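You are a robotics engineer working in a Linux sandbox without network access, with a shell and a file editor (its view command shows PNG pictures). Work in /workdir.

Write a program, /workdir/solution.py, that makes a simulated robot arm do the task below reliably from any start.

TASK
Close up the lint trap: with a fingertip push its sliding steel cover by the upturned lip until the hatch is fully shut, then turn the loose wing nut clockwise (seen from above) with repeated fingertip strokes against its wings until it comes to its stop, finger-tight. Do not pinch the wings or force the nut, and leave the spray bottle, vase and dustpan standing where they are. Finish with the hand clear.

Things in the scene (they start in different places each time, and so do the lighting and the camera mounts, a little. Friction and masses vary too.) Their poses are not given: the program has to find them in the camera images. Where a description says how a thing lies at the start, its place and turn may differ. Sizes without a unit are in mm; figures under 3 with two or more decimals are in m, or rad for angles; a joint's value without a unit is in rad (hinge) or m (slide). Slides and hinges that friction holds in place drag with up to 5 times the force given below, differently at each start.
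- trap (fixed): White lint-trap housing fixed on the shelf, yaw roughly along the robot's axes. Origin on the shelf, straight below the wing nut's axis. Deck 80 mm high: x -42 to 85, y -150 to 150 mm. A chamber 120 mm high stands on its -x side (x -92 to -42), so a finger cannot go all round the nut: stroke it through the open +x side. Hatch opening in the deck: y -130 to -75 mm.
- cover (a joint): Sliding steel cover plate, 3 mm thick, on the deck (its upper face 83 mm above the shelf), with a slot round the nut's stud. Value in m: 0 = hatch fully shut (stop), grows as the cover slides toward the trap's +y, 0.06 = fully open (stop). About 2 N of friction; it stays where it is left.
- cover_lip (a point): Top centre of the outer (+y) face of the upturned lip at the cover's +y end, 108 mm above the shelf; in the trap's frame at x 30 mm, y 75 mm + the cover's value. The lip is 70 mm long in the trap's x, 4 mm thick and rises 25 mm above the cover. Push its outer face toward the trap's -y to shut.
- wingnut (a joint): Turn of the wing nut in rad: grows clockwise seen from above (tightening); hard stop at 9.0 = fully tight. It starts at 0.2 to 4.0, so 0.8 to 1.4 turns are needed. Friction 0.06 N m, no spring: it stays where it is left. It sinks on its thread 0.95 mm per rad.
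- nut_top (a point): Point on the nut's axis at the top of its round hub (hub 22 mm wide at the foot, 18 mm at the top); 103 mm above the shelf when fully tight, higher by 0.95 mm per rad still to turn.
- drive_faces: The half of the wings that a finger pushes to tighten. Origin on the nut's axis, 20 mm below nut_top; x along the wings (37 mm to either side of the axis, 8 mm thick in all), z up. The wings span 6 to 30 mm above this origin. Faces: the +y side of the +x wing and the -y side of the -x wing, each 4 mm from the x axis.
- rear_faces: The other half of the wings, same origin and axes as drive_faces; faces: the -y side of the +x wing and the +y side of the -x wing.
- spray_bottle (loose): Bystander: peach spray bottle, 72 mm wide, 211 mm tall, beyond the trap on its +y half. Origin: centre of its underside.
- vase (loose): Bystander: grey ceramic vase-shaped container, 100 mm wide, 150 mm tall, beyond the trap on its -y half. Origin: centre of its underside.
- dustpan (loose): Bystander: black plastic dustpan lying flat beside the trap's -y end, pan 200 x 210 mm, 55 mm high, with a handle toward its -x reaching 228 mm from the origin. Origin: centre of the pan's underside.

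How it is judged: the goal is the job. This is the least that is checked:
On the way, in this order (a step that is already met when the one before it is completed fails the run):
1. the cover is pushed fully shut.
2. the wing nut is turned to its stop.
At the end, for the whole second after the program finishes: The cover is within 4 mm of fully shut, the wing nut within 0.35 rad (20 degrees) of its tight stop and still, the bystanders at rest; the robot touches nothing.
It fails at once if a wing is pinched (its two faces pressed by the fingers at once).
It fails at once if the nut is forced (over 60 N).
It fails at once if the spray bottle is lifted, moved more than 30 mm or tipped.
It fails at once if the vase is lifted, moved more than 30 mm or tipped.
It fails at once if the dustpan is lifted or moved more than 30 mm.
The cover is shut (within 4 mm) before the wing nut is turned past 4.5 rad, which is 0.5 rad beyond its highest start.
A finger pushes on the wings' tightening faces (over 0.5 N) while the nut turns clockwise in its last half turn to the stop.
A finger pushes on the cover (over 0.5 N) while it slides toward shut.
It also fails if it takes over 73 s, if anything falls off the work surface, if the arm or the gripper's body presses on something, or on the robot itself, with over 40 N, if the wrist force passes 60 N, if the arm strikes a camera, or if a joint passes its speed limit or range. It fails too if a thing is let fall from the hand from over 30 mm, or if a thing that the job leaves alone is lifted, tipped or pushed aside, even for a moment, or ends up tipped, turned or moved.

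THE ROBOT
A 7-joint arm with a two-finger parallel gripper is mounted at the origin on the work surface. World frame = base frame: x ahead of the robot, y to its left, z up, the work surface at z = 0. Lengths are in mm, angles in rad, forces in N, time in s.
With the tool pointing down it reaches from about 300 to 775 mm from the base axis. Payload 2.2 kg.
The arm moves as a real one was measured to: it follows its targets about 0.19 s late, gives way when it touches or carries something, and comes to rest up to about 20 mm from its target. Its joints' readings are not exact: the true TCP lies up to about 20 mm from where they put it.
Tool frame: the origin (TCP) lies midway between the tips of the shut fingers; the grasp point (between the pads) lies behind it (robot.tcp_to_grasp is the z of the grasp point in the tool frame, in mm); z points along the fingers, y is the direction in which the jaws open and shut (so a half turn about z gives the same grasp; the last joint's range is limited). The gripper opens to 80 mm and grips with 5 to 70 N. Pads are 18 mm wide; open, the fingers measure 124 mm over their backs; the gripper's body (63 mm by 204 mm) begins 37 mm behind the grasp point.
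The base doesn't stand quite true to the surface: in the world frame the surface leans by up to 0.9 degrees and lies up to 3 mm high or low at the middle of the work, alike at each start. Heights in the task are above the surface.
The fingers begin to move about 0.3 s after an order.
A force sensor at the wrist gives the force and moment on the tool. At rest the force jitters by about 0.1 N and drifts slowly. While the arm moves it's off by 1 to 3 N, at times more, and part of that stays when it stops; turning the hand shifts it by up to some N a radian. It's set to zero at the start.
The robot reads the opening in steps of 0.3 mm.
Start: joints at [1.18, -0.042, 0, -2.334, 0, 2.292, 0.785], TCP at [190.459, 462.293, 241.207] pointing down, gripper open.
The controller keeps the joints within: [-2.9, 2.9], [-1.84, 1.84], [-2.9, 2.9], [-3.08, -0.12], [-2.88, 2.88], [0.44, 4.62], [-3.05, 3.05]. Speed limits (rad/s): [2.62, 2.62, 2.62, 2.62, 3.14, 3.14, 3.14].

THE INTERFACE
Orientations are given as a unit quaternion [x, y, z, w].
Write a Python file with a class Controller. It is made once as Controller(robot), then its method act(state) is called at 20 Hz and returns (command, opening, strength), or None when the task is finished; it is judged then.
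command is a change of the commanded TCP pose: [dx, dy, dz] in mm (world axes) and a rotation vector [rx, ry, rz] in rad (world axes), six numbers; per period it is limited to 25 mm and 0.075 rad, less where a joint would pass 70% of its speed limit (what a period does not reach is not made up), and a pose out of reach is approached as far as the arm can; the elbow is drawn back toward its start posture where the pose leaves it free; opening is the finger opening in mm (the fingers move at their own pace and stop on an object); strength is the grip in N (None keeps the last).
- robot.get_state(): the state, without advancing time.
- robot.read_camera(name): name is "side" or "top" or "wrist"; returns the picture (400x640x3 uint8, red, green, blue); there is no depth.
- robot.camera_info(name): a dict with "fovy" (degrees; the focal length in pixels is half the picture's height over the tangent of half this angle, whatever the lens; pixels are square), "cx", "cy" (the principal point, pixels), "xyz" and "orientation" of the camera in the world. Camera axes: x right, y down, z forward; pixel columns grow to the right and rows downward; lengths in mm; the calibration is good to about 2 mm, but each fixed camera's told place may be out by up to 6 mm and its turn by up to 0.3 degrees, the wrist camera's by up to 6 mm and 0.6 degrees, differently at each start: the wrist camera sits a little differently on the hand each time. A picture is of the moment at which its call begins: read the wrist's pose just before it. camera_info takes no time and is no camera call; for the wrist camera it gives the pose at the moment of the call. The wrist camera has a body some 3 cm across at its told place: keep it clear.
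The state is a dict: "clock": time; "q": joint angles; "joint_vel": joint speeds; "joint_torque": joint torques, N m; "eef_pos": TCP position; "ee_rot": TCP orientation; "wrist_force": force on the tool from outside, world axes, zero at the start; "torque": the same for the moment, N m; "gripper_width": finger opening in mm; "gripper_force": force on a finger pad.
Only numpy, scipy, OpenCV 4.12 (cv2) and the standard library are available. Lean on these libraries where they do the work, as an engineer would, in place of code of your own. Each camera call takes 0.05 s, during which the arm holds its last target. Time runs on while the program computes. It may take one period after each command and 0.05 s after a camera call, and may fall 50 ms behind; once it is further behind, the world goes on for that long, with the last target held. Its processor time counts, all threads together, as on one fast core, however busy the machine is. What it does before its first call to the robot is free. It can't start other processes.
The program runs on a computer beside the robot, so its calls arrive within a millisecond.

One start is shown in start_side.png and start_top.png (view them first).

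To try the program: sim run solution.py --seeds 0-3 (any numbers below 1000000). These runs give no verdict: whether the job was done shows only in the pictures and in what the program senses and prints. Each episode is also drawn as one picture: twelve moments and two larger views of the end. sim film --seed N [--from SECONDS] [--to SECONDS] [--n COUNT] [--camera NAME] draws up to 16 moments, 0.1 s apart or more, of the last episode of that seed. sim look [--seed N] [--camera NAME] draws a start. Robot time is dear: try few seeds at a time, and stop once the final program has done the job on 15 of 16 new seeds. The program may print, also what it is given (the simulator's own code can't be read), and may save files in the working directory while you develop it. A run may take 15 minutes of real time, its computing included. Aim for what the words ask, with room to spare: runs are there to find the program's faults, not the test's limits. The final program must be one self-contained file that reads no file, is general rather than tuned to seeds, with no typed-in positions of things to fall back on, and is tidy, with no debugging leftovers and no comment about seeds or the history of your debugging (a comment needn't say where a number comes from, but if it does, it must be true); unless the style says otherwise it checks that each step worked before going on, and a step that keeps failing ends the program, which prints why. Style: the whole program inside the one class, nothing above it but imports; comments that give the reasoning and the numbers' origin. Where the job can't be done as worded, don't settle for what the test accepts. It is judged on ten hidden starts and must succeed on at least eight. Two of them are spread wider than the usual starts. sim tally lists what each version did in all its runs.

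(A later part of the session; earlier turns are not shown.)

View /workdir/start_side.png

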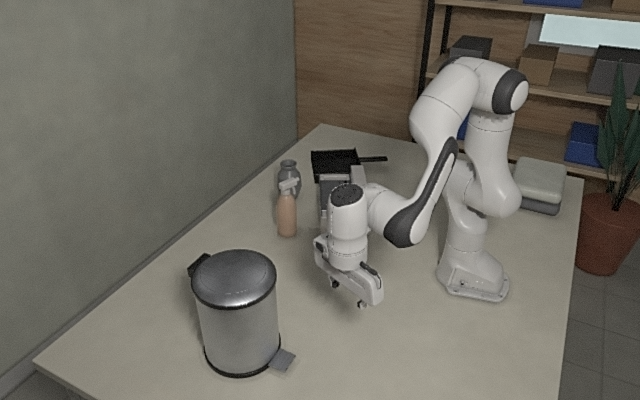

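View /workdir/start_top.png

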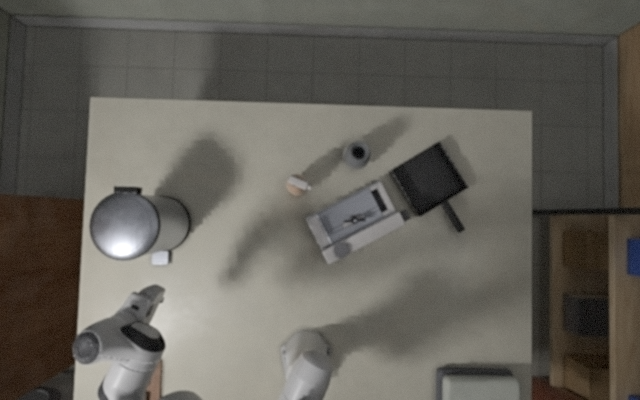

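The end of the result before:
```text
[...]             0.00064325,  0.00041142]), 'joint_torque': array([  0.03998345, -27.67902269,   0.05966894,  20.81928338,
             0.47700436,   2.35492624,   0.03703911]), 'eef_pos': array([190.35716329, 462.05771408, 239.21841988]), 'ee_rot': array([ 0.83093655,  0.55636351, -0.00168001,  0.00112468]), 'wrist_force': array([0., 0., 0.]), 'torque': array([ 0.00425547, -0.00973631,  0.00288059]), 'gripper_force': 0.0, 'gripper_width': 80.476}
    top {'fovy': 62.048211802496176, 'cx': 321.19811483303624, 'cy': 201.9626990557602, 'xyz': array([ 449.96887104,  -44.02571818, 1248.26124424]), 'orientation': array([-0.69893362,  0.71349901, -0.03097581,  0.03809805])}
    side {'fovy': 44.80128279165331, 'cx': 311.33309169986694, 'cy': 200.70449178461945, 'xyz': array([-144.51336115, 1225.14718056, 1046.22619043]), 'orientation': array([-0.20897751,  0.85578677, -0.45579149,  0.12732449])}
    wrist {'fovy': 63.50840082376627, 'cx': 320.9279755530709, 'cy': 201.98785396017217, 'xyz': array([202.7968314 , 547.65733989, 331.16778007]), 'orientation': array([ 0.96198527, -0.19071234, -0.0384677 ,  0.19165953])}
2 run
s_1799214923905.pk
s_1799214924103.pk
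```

```bash
cd /workdir; cat > p1.py <<'E'
import numpy as np, cv2, pickle, time
from scipy.spatial.transform import Rotation as R
class Controller:
    def __init__(s, robot):
        s.r=robot; s.log=[]; s.pics=[]; s.op=80
        s.g=s.run()
    def act(s,st):
        s.st=st; s.log.append((st,getattr(s,'p',None)))
        try: return next(s.g)
        except StopIteration:
            pickle.dump((s.log,s.pics),open('d/p1.pk','wb')); return None
    def snap(s,n='wrist'):
        st=s.r.get_state(); i=s.r.camera_info(n); s.pics.append((n,st,i,s.r.read_camera(n)))
    def to(s,p,yaw):
        d=np.r_[p-s.p,0,0,yaw-s.yaw]; s.p=np.array(p,float); s.yaw=yaw
        return d,s.op,20
    def move(s,p,yaw,T,wait=0.6):
        p0,y0=s.p.copy(),s.yaw; n=int(T*20)
        for k in range(1,n+1):
            u=k/n; u=u*u*(3-2*u)
            yield s.to(p0+(p-p0)*u,y0+(yaw-y0)*u)
        for k in range(int(wait*20)): yield s.to(s.p,s.yaw)
        print(round(s.st['clock'],2),'err',(s.st['eef_pos']-s.p).round(1),(R.from_quat(s.st['ee_rot'])*(R.from_euler('z',s.yaw)*R.from_euler('x',np.pi)).inv()).as_rotvec().round(3),s.st['wrist_force'].round(1),s.st['q'].round(2))
    def run(s):
        s.p=np.array([190.459,462.293,241.207]); s.yaw=1.18
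        s.snap('top'); s.snap()
        i=s.pics[0][2]; f=200/np.tan(np.radians(i['fovy']/2))
        d=R.from_quat(i['orientation']).apply([(309.4-i['cx'])/f,(240.6-i['cy'])/f,1]); o=i['xyz']+d*(105-i['xyz'][2])/d[2]; o[2]=0
        a=np.radians(-9); W=lambda x,y,z:o+R.from_euler('z',a).apply([x,y,z]); print(o)
        Y=a+np.pi
        yield from s.move(s.p+[0,0,80],s.yaw,0.7,0)
        yield from s.move(W(30,0,320),Y,3); s.snap(); s.snap('side'); s.snap('top')
        yield from s.move(W(30,0,250),Y,1); s.snap()
        s.op=0
        yield from s.move(W(50,0,200),Y,1,1); s.snap()
        yield from s.move(W(50,60,170),Y,1); s.snap()
        yield from s.move(W(50,-60,170),Y,1); s.snap()
        yield from s.move(W(30,0,155),Y,1); s.snap(); s.snap('side')
        yield from s.move(W(0,28,155),Y,1)
        for k in range(60):
            t=np.pi/2-np.pi*k/59
            yield s.to(W(28*np.cos(t),28*np.sin(t),155),Y)
        yield from s.move(s.p,Y,.05); s.snap()
        for d in np.vstack([np.eye(3),-np.eye(3)[::-1]]):
            yield from s.move(s.p+12*d,Y,1.0,0.4)
E
sim run p1.py --seeds 0; python3 -c "
import pickle,cv2,numpy as np
L,P=pickle.load(open('d/p1.pk','rb'))
ims=[p[3][...,::-1] for p in P[2:]]
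while len(ims)%3: ims.append(ims[0]*0)
cv2.imwrite('m.png',np.vstack([np.hstack(ims[i:i+3]) for i in range(0,len(ims),3)]))"
```

View /workdir/m.png

```text
seed 0: ran (28.25 s)
  peaks (forces smoothed over 0.04 s; joint_speed as a share of its limit): {'wrist_N': 1.12, 'joint_speed': 0.45}
  printed:
    [436.91215916  -7.52391297   0.        ]
    0.8 err [  1.7   4.2 -25.9] [ 0.004 -0.002 -0.   ] [-0.5  0.4 -0.1] [ 1.18 -0.1   0.   -2.26  0.    2.16  0.79]
    4.4 err [-7.8  1.5 -4.1] [-0.005  0.017 -0.014] [-0.9 -0.3 -0.1] [ 0.55 -0.29 -0.54 -2.35 -0.18  2.07 -2.07]
    6.15 err [-2.2  0.4 -1.1] [-0.013  0.022 -0.015] [-0.7 -0.4 -0.1] [ 0.31 -0.15 -0.32 -2.42 -0.08  2.26 -2.15]
    8.2 err [-7.3  0.8 -3.8] [-0.012  0.021 -0.014] [-0.5 -0.5 -0.1] [ 0.15 -0.01 -0.17 -2.43 -0.02  2.4  -2.2 ]
    9.85 err [-7.2 -4.4 -2.8] [-0.008  0.019  0.022] [-0.8 -0.9  0.1] [ 0.14  0.08 -0.05 -2.41 -0.    2.46 -2.14]
    11.5 err [ 2.4  0.2 -7. ] [-0.008  0.03  -0.015] [-1.  -0.5 -0.5] [-0.02  0.08 -0.13 -2.42 -0.    2.47 -2.33]
    13.15 err [ 2.8 -3.4 -8.1] [-0.003  0.03   0.02 ] [-0.5 -0.7  0.1] [-0.01  0.08 -0.02 -2.48 -0.    2.52 -2.25]
    14.85 err [ 2.6 -3.9 -7.5] [-0.003  0.03   0.019] [-0.8 -0.8  0.1] [ 0.02  0.01  0.01 -2.56 -0.    2.54 -2.18]
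    18.5 err [ 2.6  3.8 -7.4] [ 0.     0.03  -0.017] [-0.7 -0.7  0. ] [-0.04 -0.01 -0.03 -2.59 -0.    2.55 -2.25]
    19.95 err [-5.6  2.9 -4.9] [-0.001  0.02  -0.018] [-0.8 -0.4  0.2] [-0.04 -0.01 -0.03 -2.58 -0.    2.55 -2.25]
    21.35 err [-5.  -0.5 -4.9] [-0.001  0.02   0.002] [-0.8 -0.6  0. ] [-0.04 -0.01 -0.01 -2.58 -0.    2.55 -2.25]
    22.75 err [ -0.   -0.7 -10.3] [-0.002  0.004  0.002] [-0.7 -0.4 -0.1] [-0.04 -0.02 -0.01 -2.57 -0.    2.55 -2.25]
    24.15 err [-1.4 -0.7 -1.7] [-0.001  0.012  0.002] [-0.7 -0.4 -0. ] [-0.04 -0.01 -0.01 -2.57 -0.    2.55 -2.25]
    25.55 err [-1.8  4.6 -1.7] [-0.001  0.012 -0.014] [-0.8 -0.5 -0. ] [-0.05 -0.01 -0.01 -2.57 -0.    2.55 -2.25]
    26.95 err [ 2.7  4.  -7.1] [-0.     0.027 -0.016] [-0.9 -0.7 -0. ] [-0.06 -0.01 -0.01 -2.59 -0.    2.55 -2.25]
seed 0 drawn, picture: /workdir/pics/film_3_0.png
1 run
```

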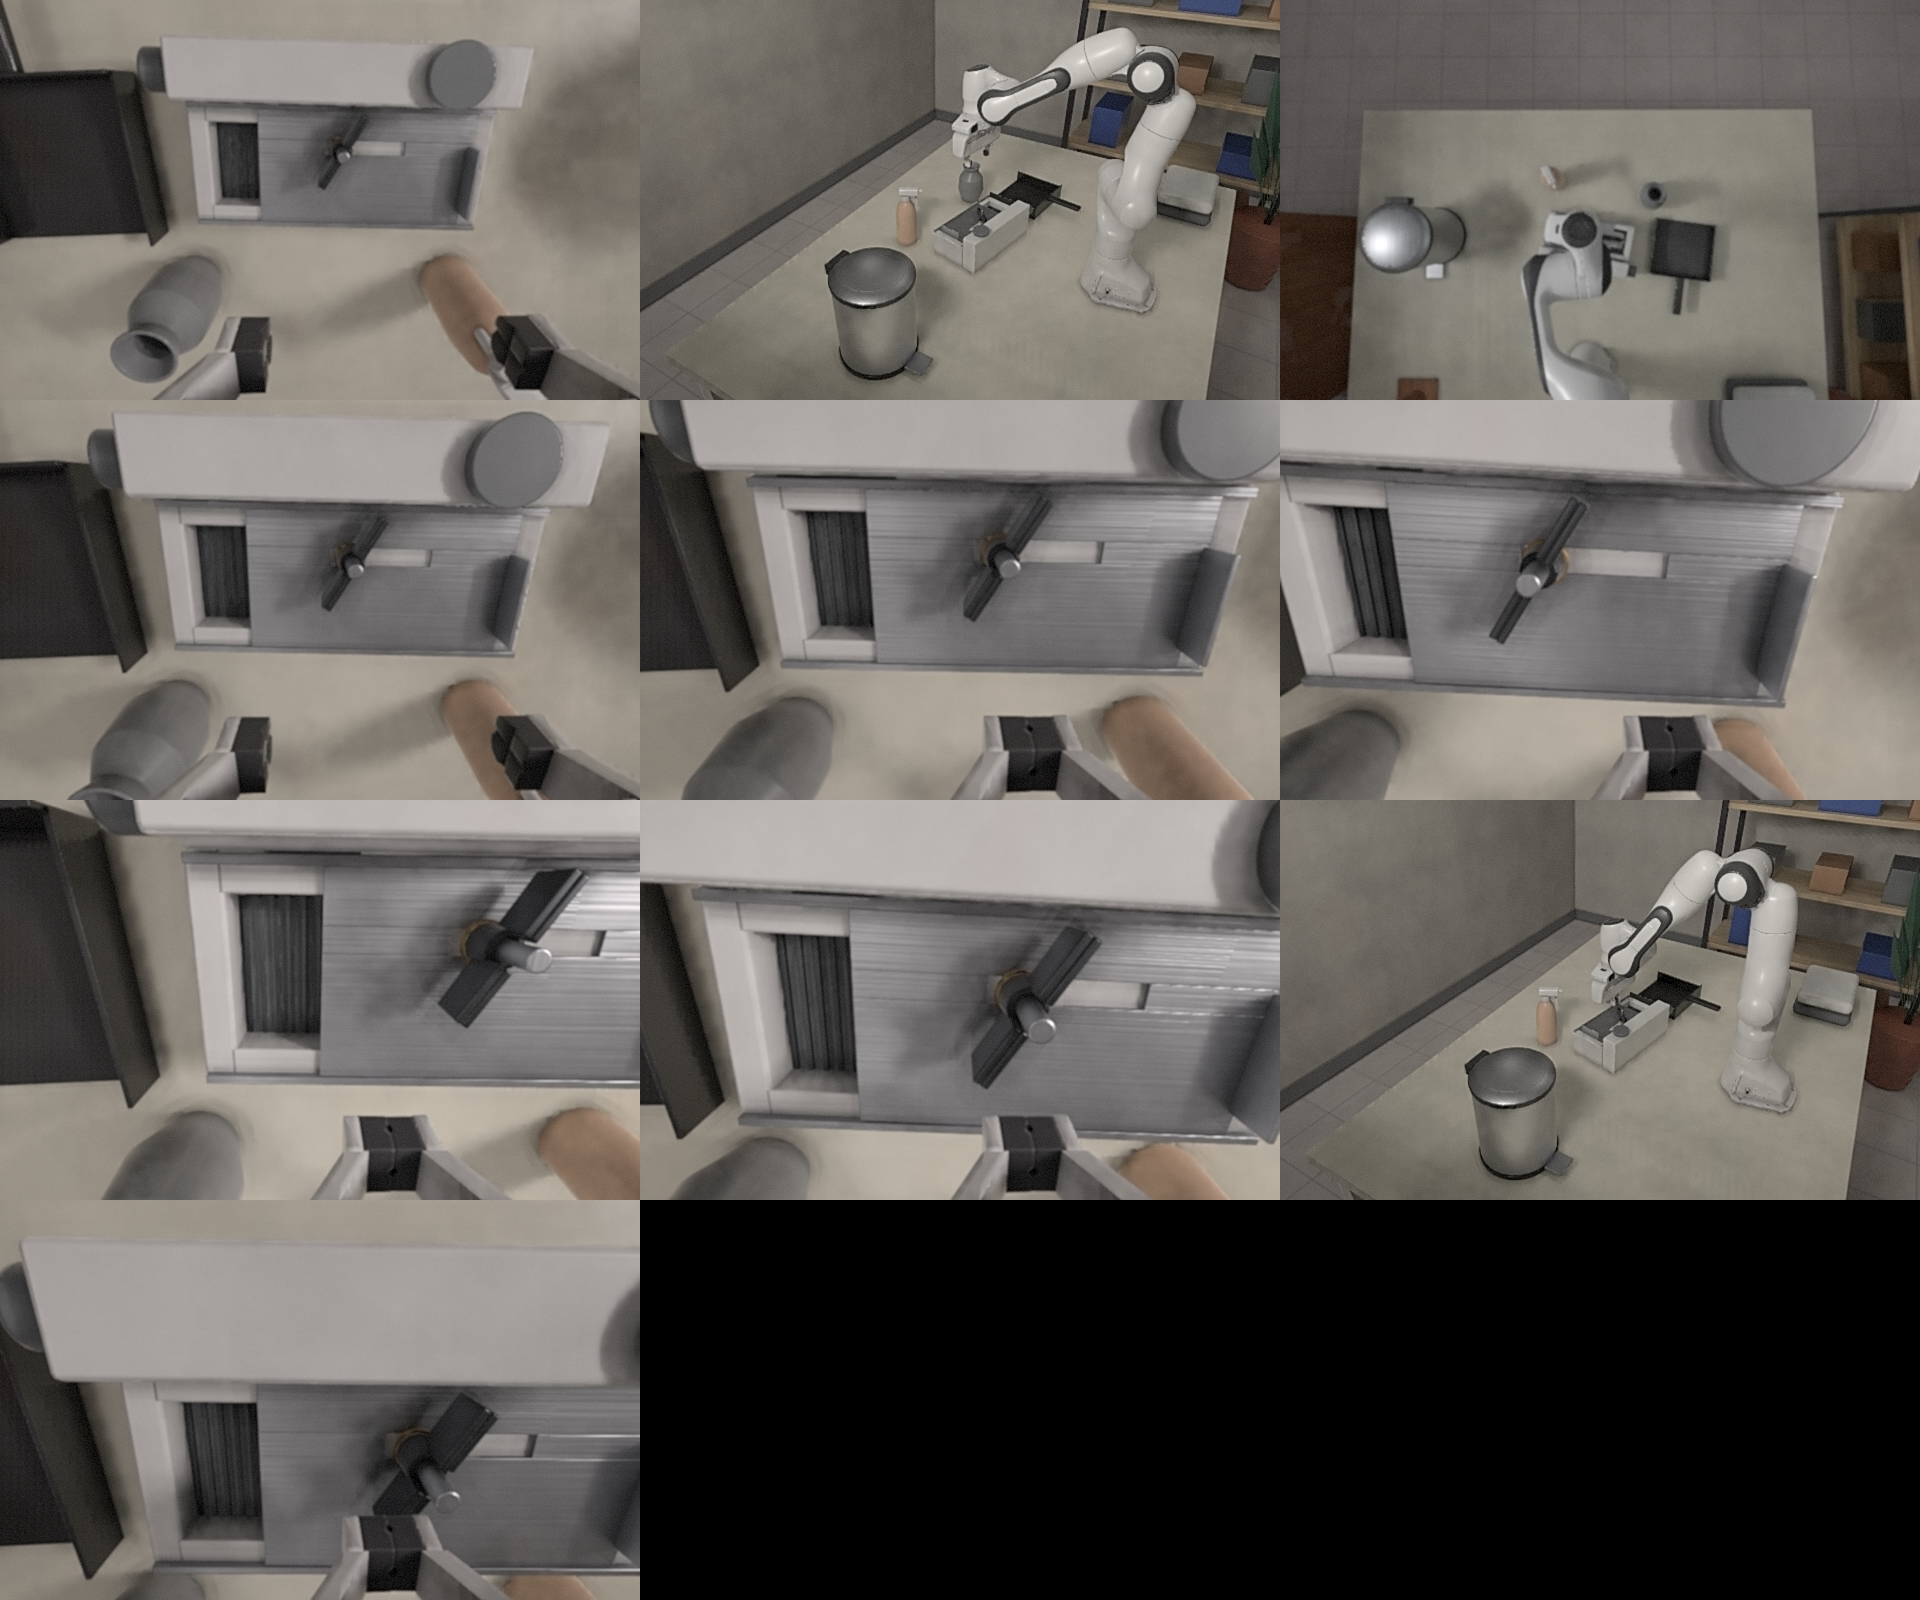

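```bash
cd /workdir; python3 -c "
import pickle,cv2,numpy as np
from scipy.spatial.transform import Rotation as R
L,P=pickle.load(open('d/p1.pk','rb'))
for k in (2,5,6,8,9): cv2.imwrite(f'v{k}.png',cv2.resize(P[k][3][...,::-1],None,fx=3,fy=3,interpolation=cv2.INTER_CUBIC))
for n,st,i,im in P:
  if n=='wrist':
    T=R.from_quat(st['ee_rot']);print(T.inv().apply(i['xyz']-st['eef_pos']).round(2),(T.inv()*R.from_quat(i['orientation'])).as_euler('xyz',degrees=True).round(2),st['gripper_width'])
"
```

View /workdir/v5.png

View /workdir/v6.png

View /workdir/v8.png

View /workdir/v2.png

```text
[ 83.49 -21.14 -92.25] [-2.232e+01 -5.000e-02  9.004e+01] 80.476
[ 83.51 -21.11 -92.26] [-2.231e+01 -5.000e-02  9.004e+01] 80.13499999999999
[ 83.5  -21.1  -92.28] [-2.232e+01 -5.000e-02  9.005e+01] 80.13499999999999
[ 83.51 -21.1  -92.26] [-2.232e+01 -5.000e-02  9.005e+01] 0.34099999999999997
[ 83.5  -21.12 -92.26] [-2.231e+01 -5.000e-02  9.005e+01] 0.34099999999999997
[ 83.51 -21.1  -92.27] [-2.231e+01 -5.000e-02  9.005e+01] 0.34099999999999997
[ 83.51 -21.11 -92.27] [-2.231e+01 -5.000e-02  9.005e+01] 0.34099999999999997
[ 83.49 -21.12 -92.27] [-2.232e+01 -5.000e-02  9.005e+01] 0.34099999999999997
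```

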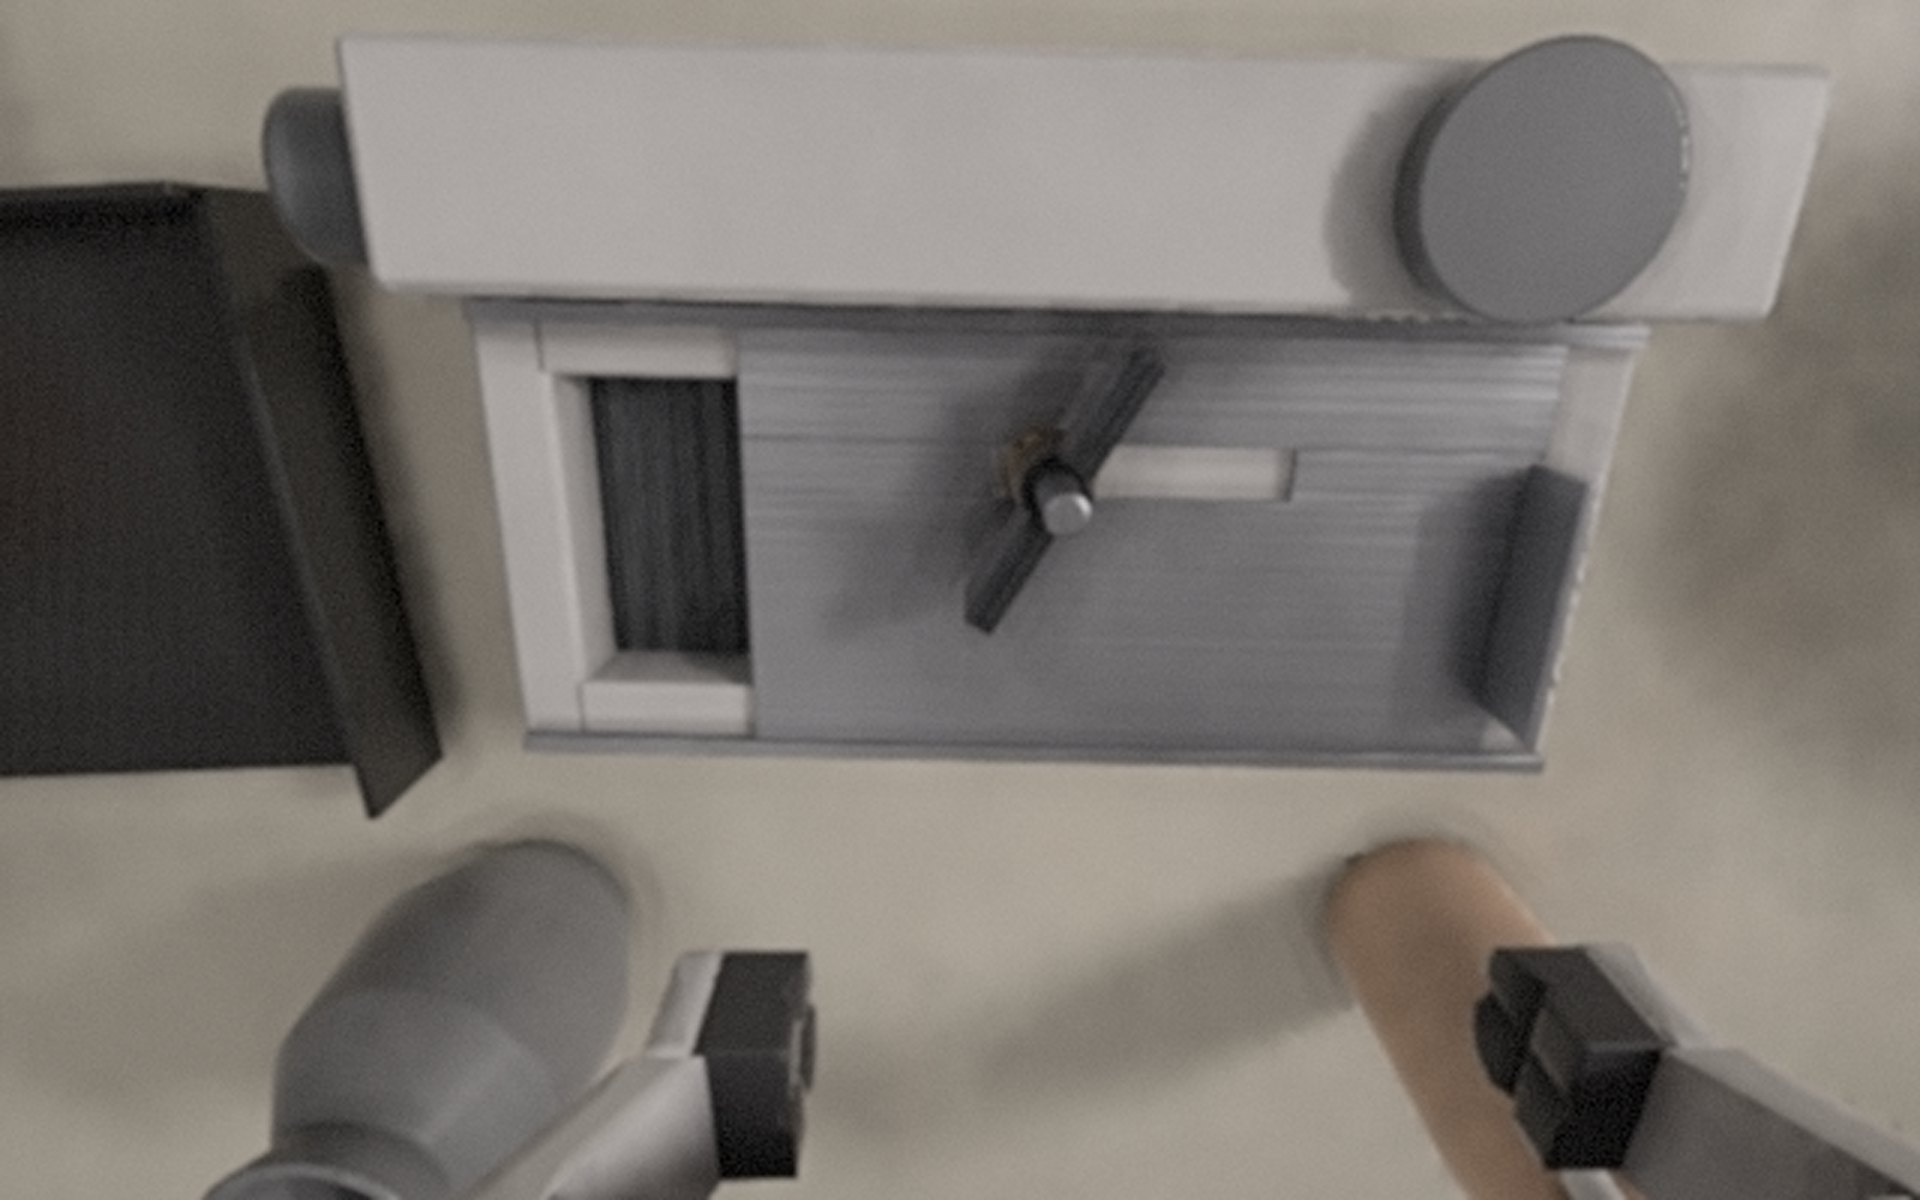

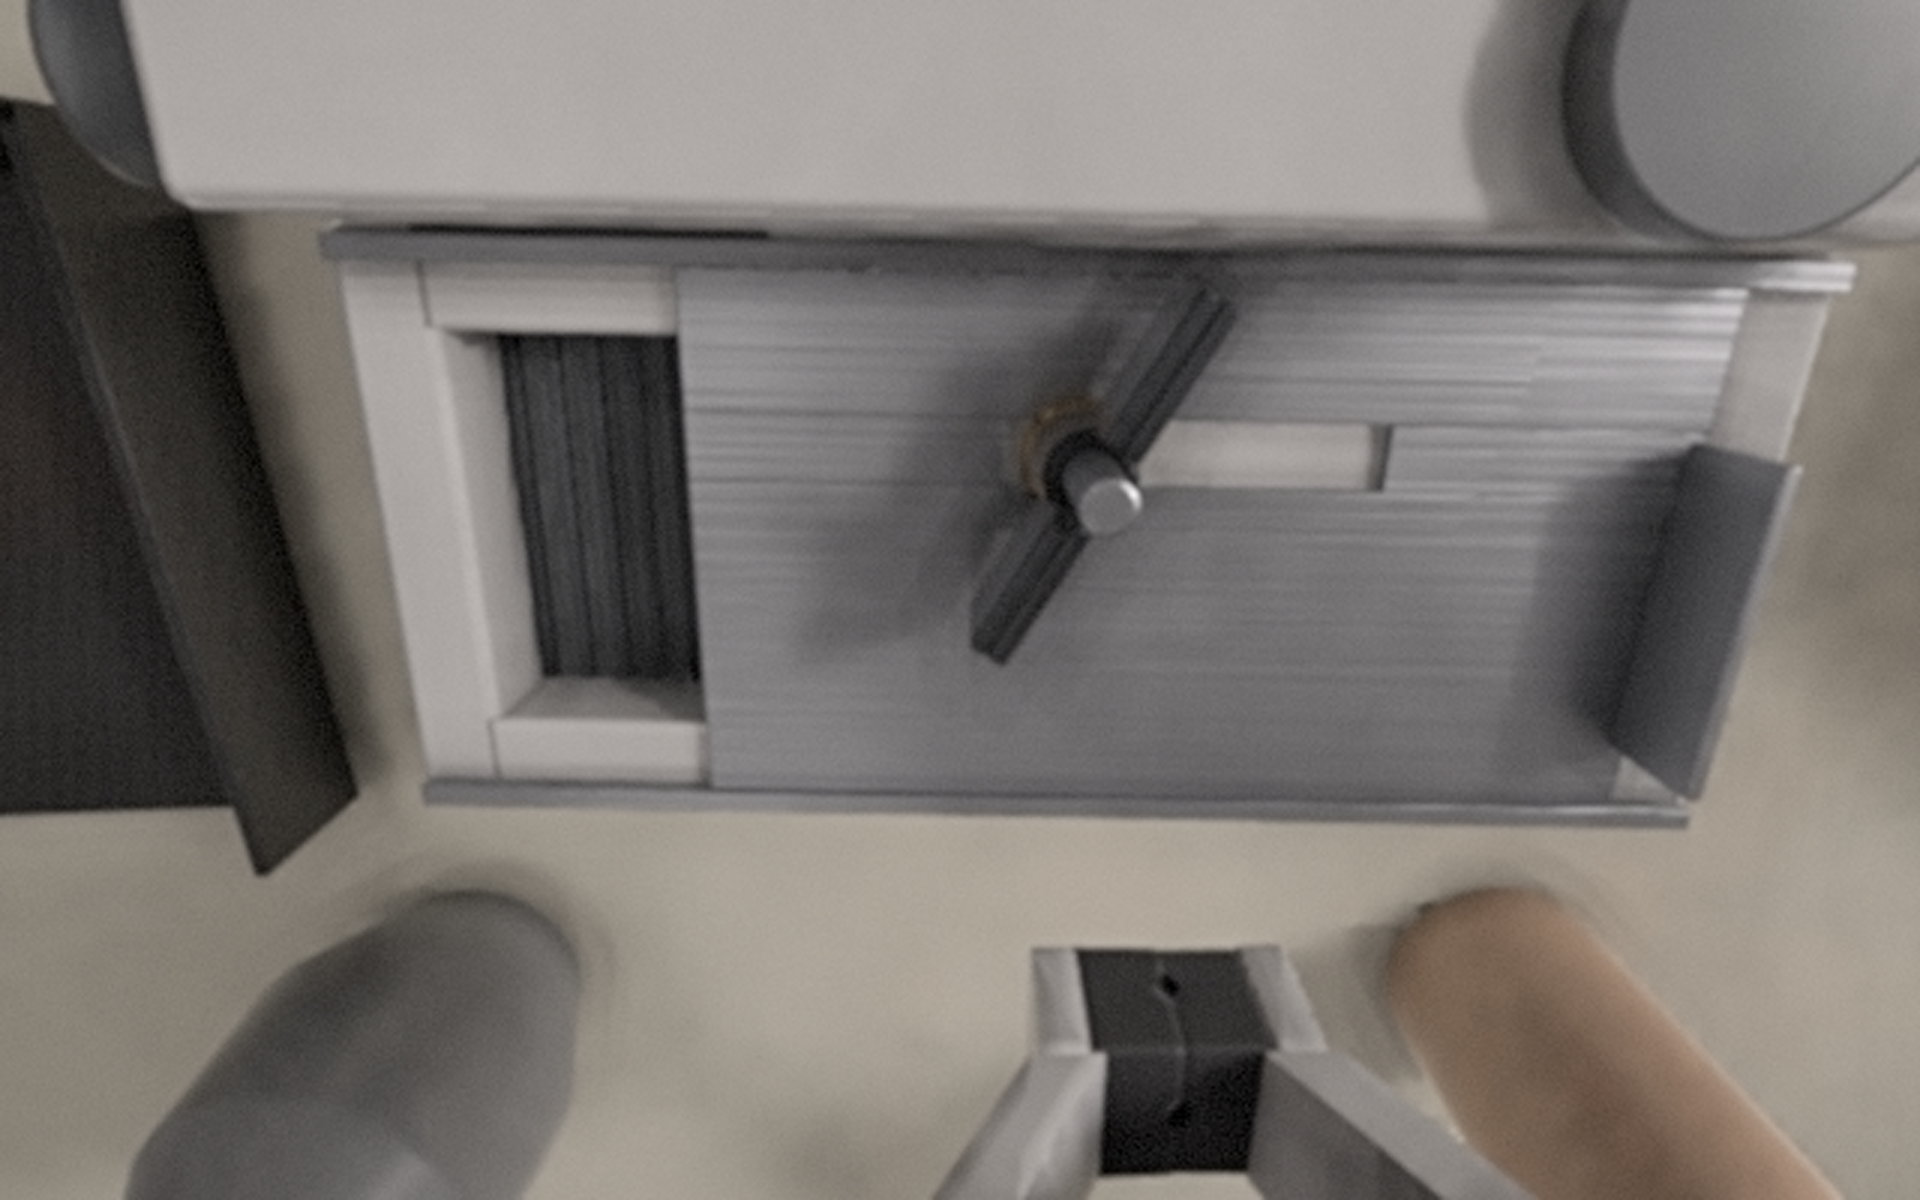

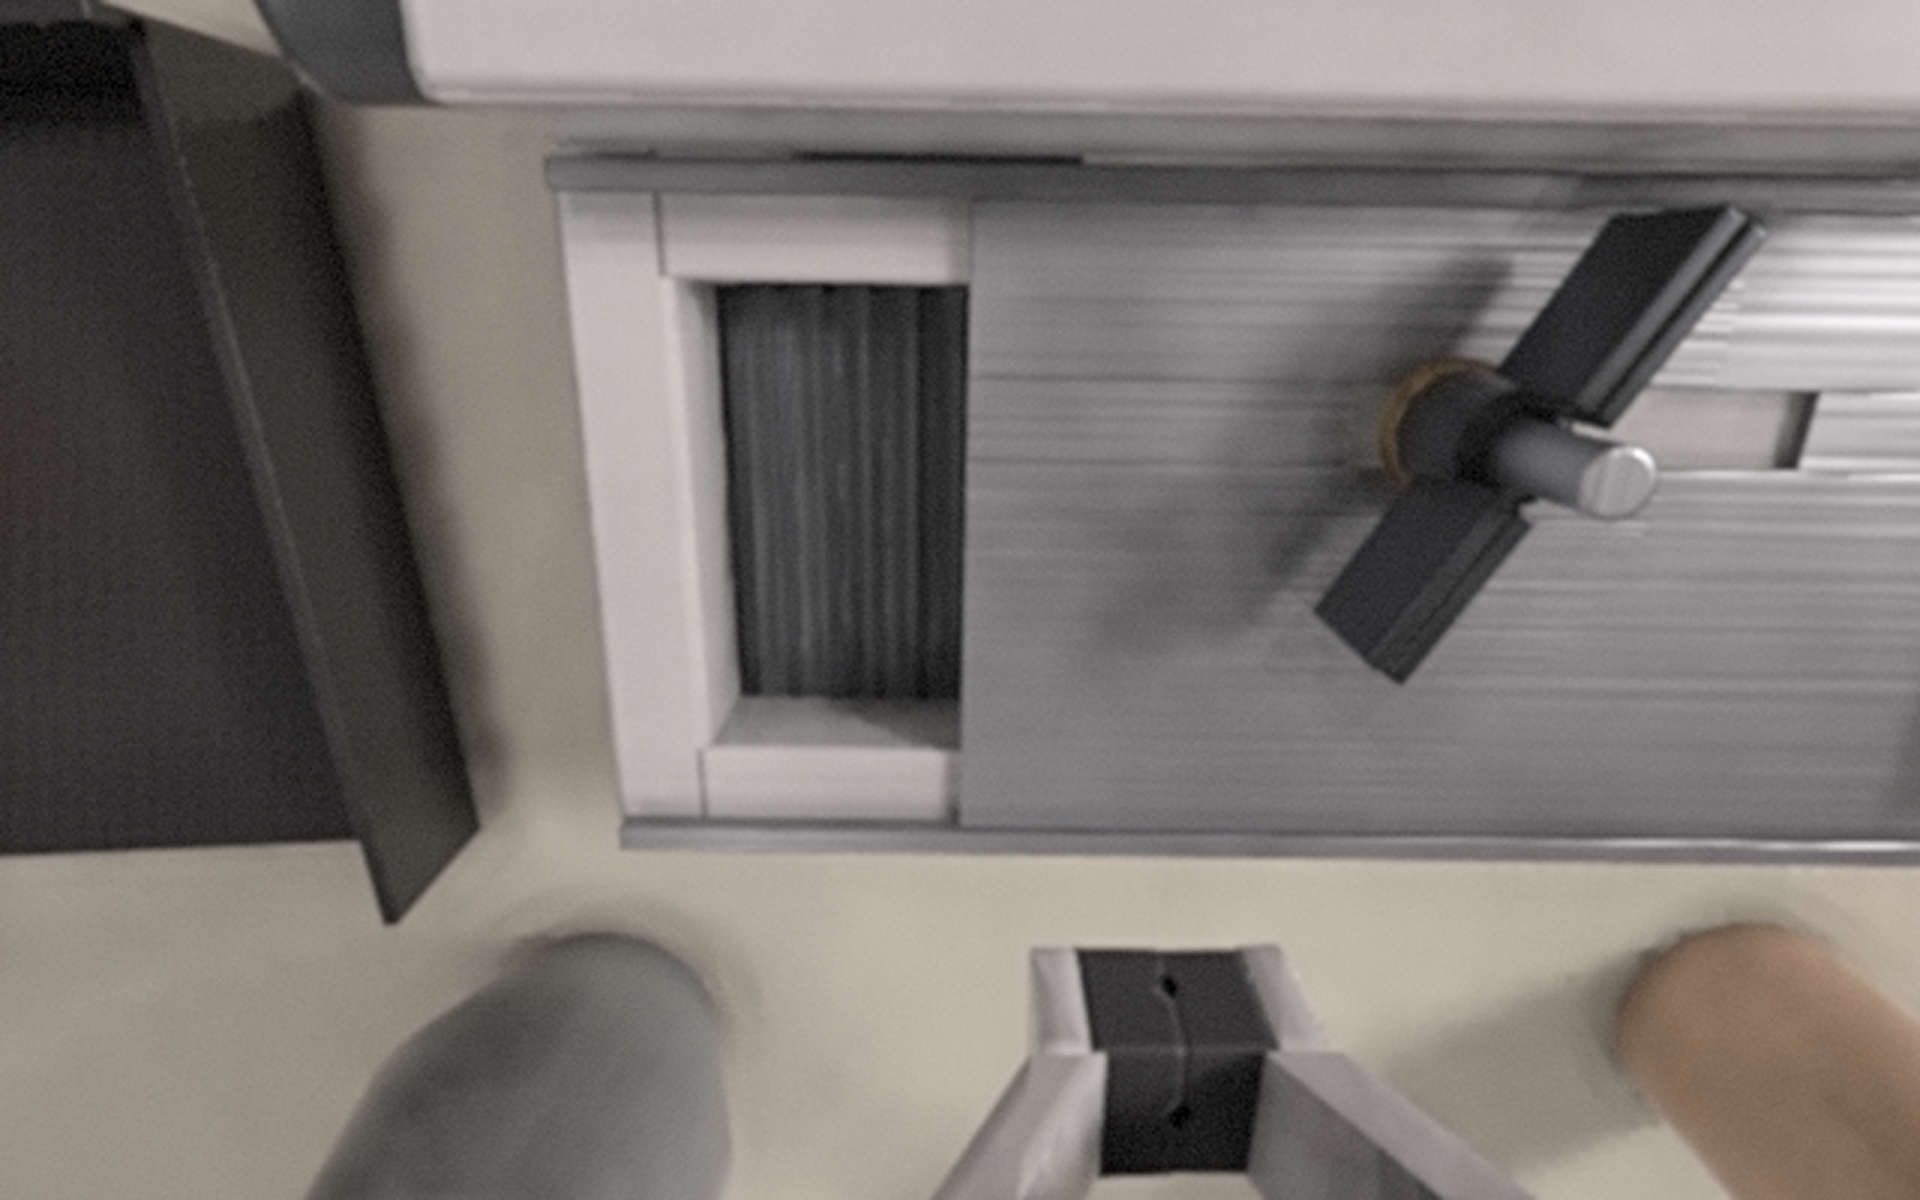

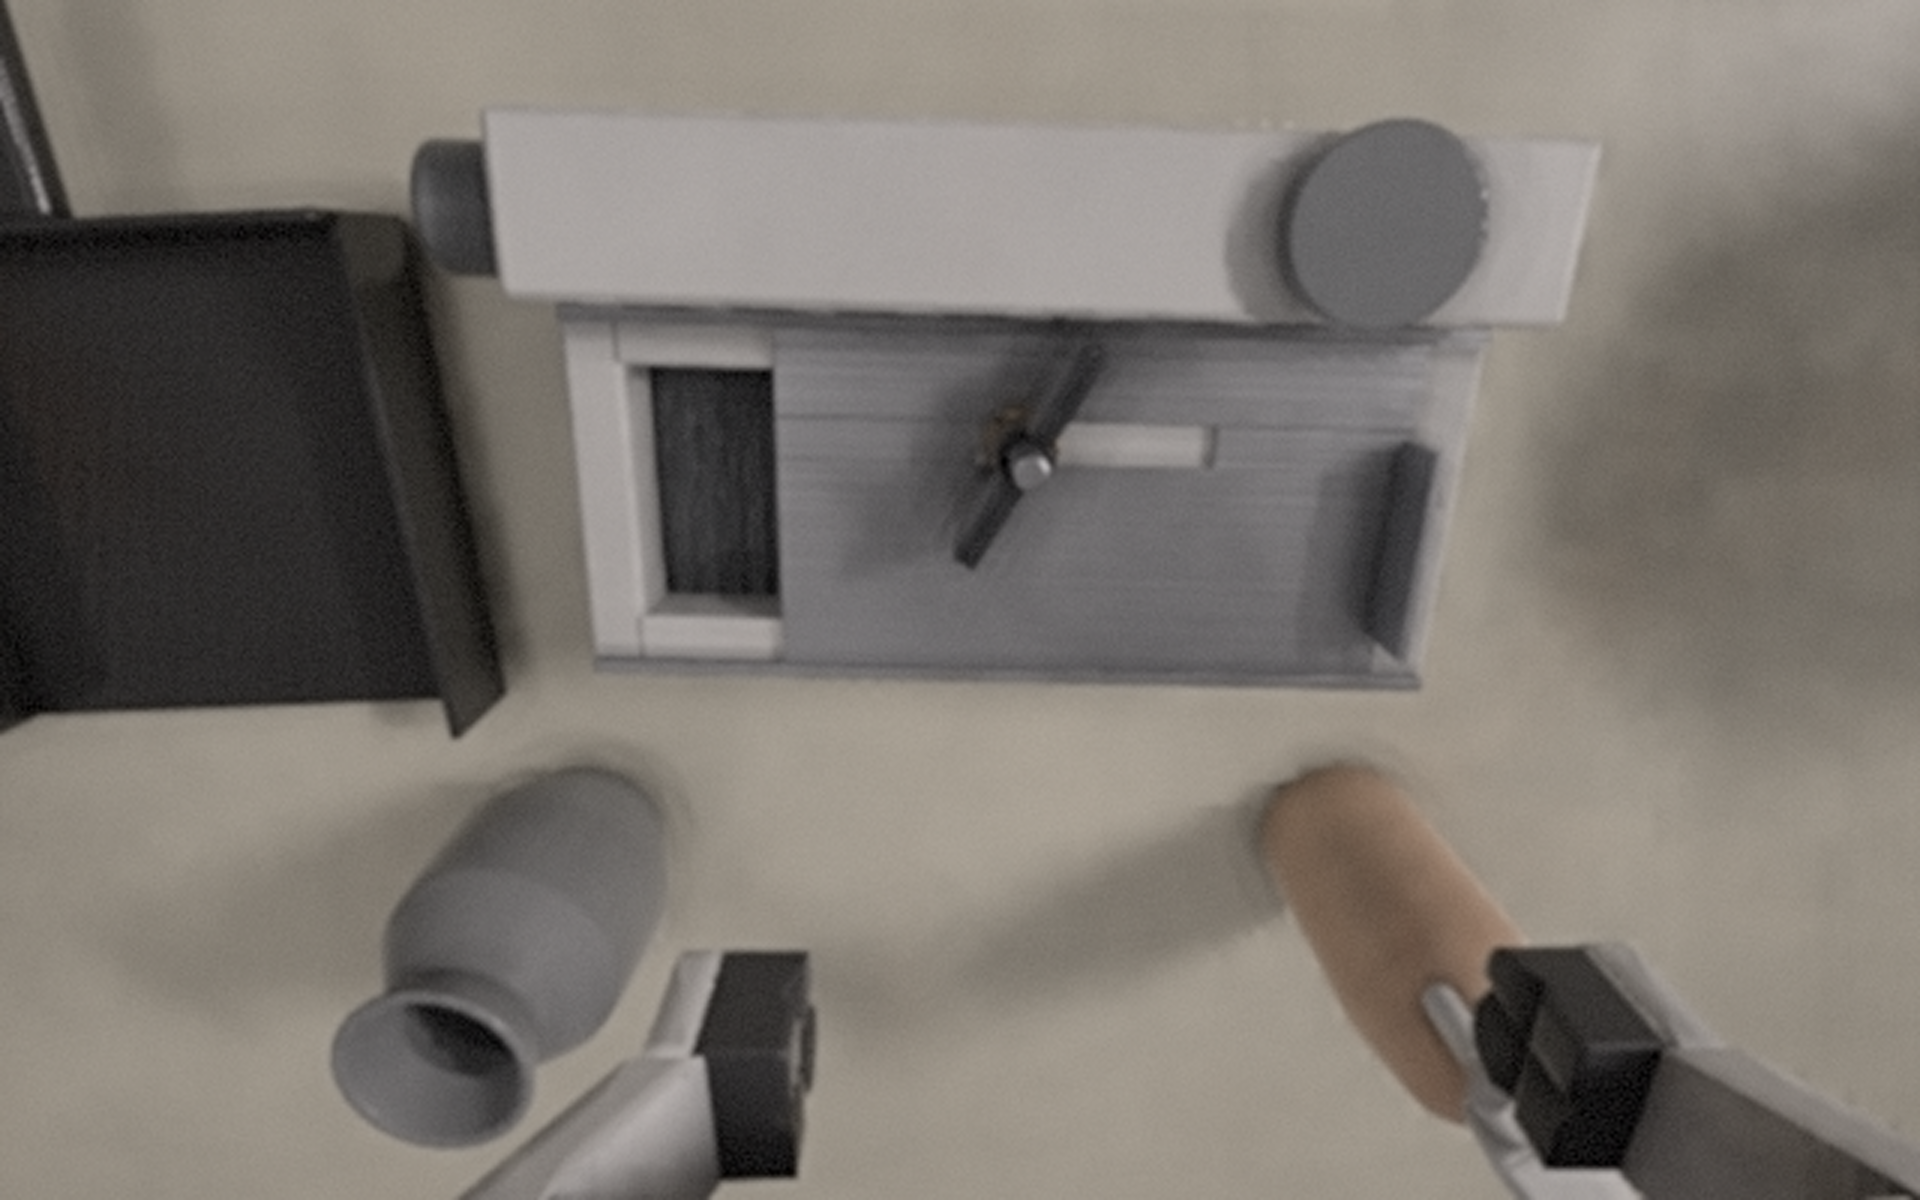

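```bash
cd /workdir; cat > ba.py <<'E'
import pickle,cv2,numpy as np
from scipy.spatial.transform import Rotation as R
from scipy.optimize import least_squares
L,P=pickle.load(open('d/p1.pk','rb'))
obs={2:dict(A=(484,108),B=(1600,141),C=(1563,323),D=(505,297),r1=(557,306),r2=(596,671),r3=(1420,689),stud=(1031,467),h1=(626,364),h2=(642,616),c1=(773,333),c2=(783,660),lip1=(1436,451),lip2=(1403,656),cap=(1387,222),w1=(965,565),s1=(1217,427),s2=(1214,468),d1=(565,323),d2=(598,656)),
5:dict(A=(339,36),B=(1832,69),C=(1772,320),D=(380,291),r1=(466,300),r2=(526,750),r3=(1543,771),r4=(1648,326),stud=(1068,512),h1=(541,371),h2=(581,683),c1=(738,331),c2=(754,736),lip1=(1592,484),lip2=(1538,745),cap=(1555,179),w1=(979,628),w2=(1155,358),s1=(1296,450),s2=(1291,500),d1=(475,320),d2=(528,730)),
6:dict(D=(178,206),r1=(321,230),r2=(426,804),r3=(1688,828),r4=(1857,262),stud=(1111,505),h1=(428,326),h2=(494,720),c1=(677,268),c2=(712,786),lip1=(1802,467),lip2=(1700,798),w1=(990,659),w2=(1225,299),s1=(1393,426),s2=(1386,491),d1=(340,262),d2=(428,778)),
8:dict(D=(425,98),r1=(546,157),r2=(621,848),stud=(1622,481),h1=(665,274),h2=(703,748),c1=(972,200),c2=(960,825),w1=(1390,676),w2=(1748,217),s1=(1818,393),s2=(1800,469),d1=(558,191),d2=(624,817))}
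known=dict(A=(-92,-150,120),B=(-92,150,120),C=(-42,150,120),D=(-42,-150,120))
names=sorted({n for o in obs.values() for n in o})
i0=P[2][2]; f=200/np.tan(np.radians(i0['fovy']/2))
def res(x,free):
    pts=dict(zip(names,x[14:].reshape(-1,3)));r=[]
    for k,o in obs.items():
        i=P[k][2];Rc=R.from_quat(i['orientation']);c=i['xyz']+Rc.apply(x[6:9]);Rc=Rc*R.from_rotvec(x[9:12])
        for n,uv in o.items():
            q=Rc.inv().apply(R.from_rotvec(x[3:6]).apply(pts[n])+x[:3]-c);u=q[:2]/q[2];r2=u@u;u=u*(1+free*x[12]*r2)
            r+=list(u*f+[i['cx'],i['cy']]-((np.array(uv)+.5)/3-.5))
    for n in known: r+=list((pts[n]-known[n])*1)
    r+=list(pts['stud'][:2]*3)+list(x[6:9]/4)+list(x[9:12]/.01)+[x[13],x[12]*.01,(pts['h1'][2]-80)*2,(pts['h2'][2]-80)*2,(pts['lip1'][2]-108),(pts['lip2'][2]-108)]
    return np.array(r)
for free in (0,1):
    x=np.r_[437,-7,0,0,0,-.16,np.zeros(8),np.tile([0,0,100.],len(names))]
    s=least_squares(res,x,args=(free,));print('rms',np.sqrt(np.mean(s.fun**2)),s.x[:14].round(4))
    for n,p in zip(names,s.x[14:].reshape(-1,3)): print(n,p.round(1))
E
python3 ba.py
```

```text
rms 0.7477608704038532 [ 4.481227e+02 -9.730000e-02  8.056000e+00  2.650000e-02 -7.800000e-02
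 -2.098000e-01  6.303000e-01  2.314000e-01  1.372500e+00  1.890000e-02
  2.260000e-02  2.570000e-02 -0.000000e+00 -0.000000e+00]
A [ -91.9 -150.4  120.3]
B [-90.9 149.3 119.5]
C [-42.8 149.1 119.6]
D [ -42.8 -150.1  119.8]
c1 [-36.6 -81.5  82.5]
c2 [ 77.6 -81.6  79.1]
cap [-66.   85.3 144.1]
d1 [ -37.2 -150.8   79.1]
d2 [  78.6 -149.2   77.2]
h1 [ -24.6 -133.5   80.1]
h2 [  62.2 -131.1   79.9]
lip1 [ -5.9 125.2 109.2]
lip2 [ 60.1 124.1 108. ]
r1 [ -42.2 -150.7   83.5]
r2 [  84.  -149.1   79.8]
r3 [ 79.4 143.1  83.2]
r4 [-42.  142.4  90.1]
s1 [-9.1 64.2 80.8]
s2 [ 4.2 64.6 80.7]
stud [  0.    0.2 131.8]
w1 [ 31.8 -17.7 115.9]
w2 [-32.2  19.3 117.1]
rms 0.740003606308504 [ 4.468551e+02  7.123000e-01  9.525100e+00  3.050000e-02 -7.210000e-02
 -2.081000e-01  7.388000e-01  1.256000e-01  1.259700e+00  1.930000e-02
  2.330000e-02  2.480000e-02 -1.080000e-02  0.000000e+00]
A [ -92.1 -150.3  120.3]
B [-91.  149.2 119.5]
C [-42.9 148.9 119.5]
D [ -42.8 -150.   119.8]
c1 [-36.2 -81.6  81.3]
c2 [ 78.1 -81.7  78.4]
cap [-66.1  85.2 143.5]
d1 [ -36.9 -150.6   79.3]
d2 [  78.7 -149.    77.8]
h1 [ -24.3 -133.3   80. ]
h2 [  62.4 -131.1   79.9]
lip1 [ -5.9 124.7 109.2]
lip2 [ 60.  123.8 108. ]
r1 [ -41.9 -150.5   83.7]
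r2 [  84.  -149.    80.4]
r3 [ 79.2 142.3  84. ]
r4 [-41.9 141.2  91.2]
s1 [-8.9 63.5 81.3]
s2 [ 4.3 63.9 81.1]
stud [1.000e-01 2.000e-01 1.311e+02]
w1 [ 32.1 -17.7 114.9]
w2 [-32.1  19.1 116.9]
```

```bash
cd /workdir; cat > ba2.py <<'E'
exec(open('ba.py').read().split('def res')[0])
ks=list(obs)
def res(x,free):
    pts=dict(zip(names,x[26:].reshape(-1,3)));r=[]
    for j,(k,o) in enumerate(obs.items()):
        i=P[k][2];Rc=R.from_quat(i['orientation']);y=x[6*j:6*j+6]
        for n,uv in o.items():
            q=Rc.inv().apply(R.from_rotvec(y[3:6]).apply(pts[n])+y[:3]-i['xyz']);u=q[:2]/q[2];r2=u@u;u=u*(1+free*(x[24]*r2+x[25]*r2*r2))
            r+=list(u*f+[i['cx'],i['cy']]-((np.array(uv)+.5)/3-.5))
    for n in known: r+=list((pts[n]-known[n])*.2)
    r+=list(pts['stud'][:2]*1)+[x[24]*.01,x[25]*10,(pts['h1'][2]-80)*.5,(pts['h2'][2]-80)*.5,(pts['lip1'][2]-108)*.5,(pts['lip2'][2]-108)*.5]
    return np.array(r)
np.set_printoptions(suppress=True,linewidth=150)
for free in (0,1):
    x=np.r_[np.tile([437,-7,0,0,0,-.16],4),0,0,np.tile([0,0,100.],len(names))]
    s=least_squares(res,x,args=(free,));print('rms',np.sqrt(np.mean(s.fun**2)),s.x[24:26]);
    for y in s.x[:24].reshape(4,6): print((R.from_rotvec(y[3:]).apply([0,0,100])+y[:3]).round(1),y[3:].round(4))
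    for n,p in zip(names,s.x[26:].reshape(-1,3)): print(n,p.round(1),end='; ')
    print()
E
python3 ba2.py
```

```text
Still running in the background as job /tmp/bash_jobs.1000/0d4b06ac05a0 (pid 2879).
```

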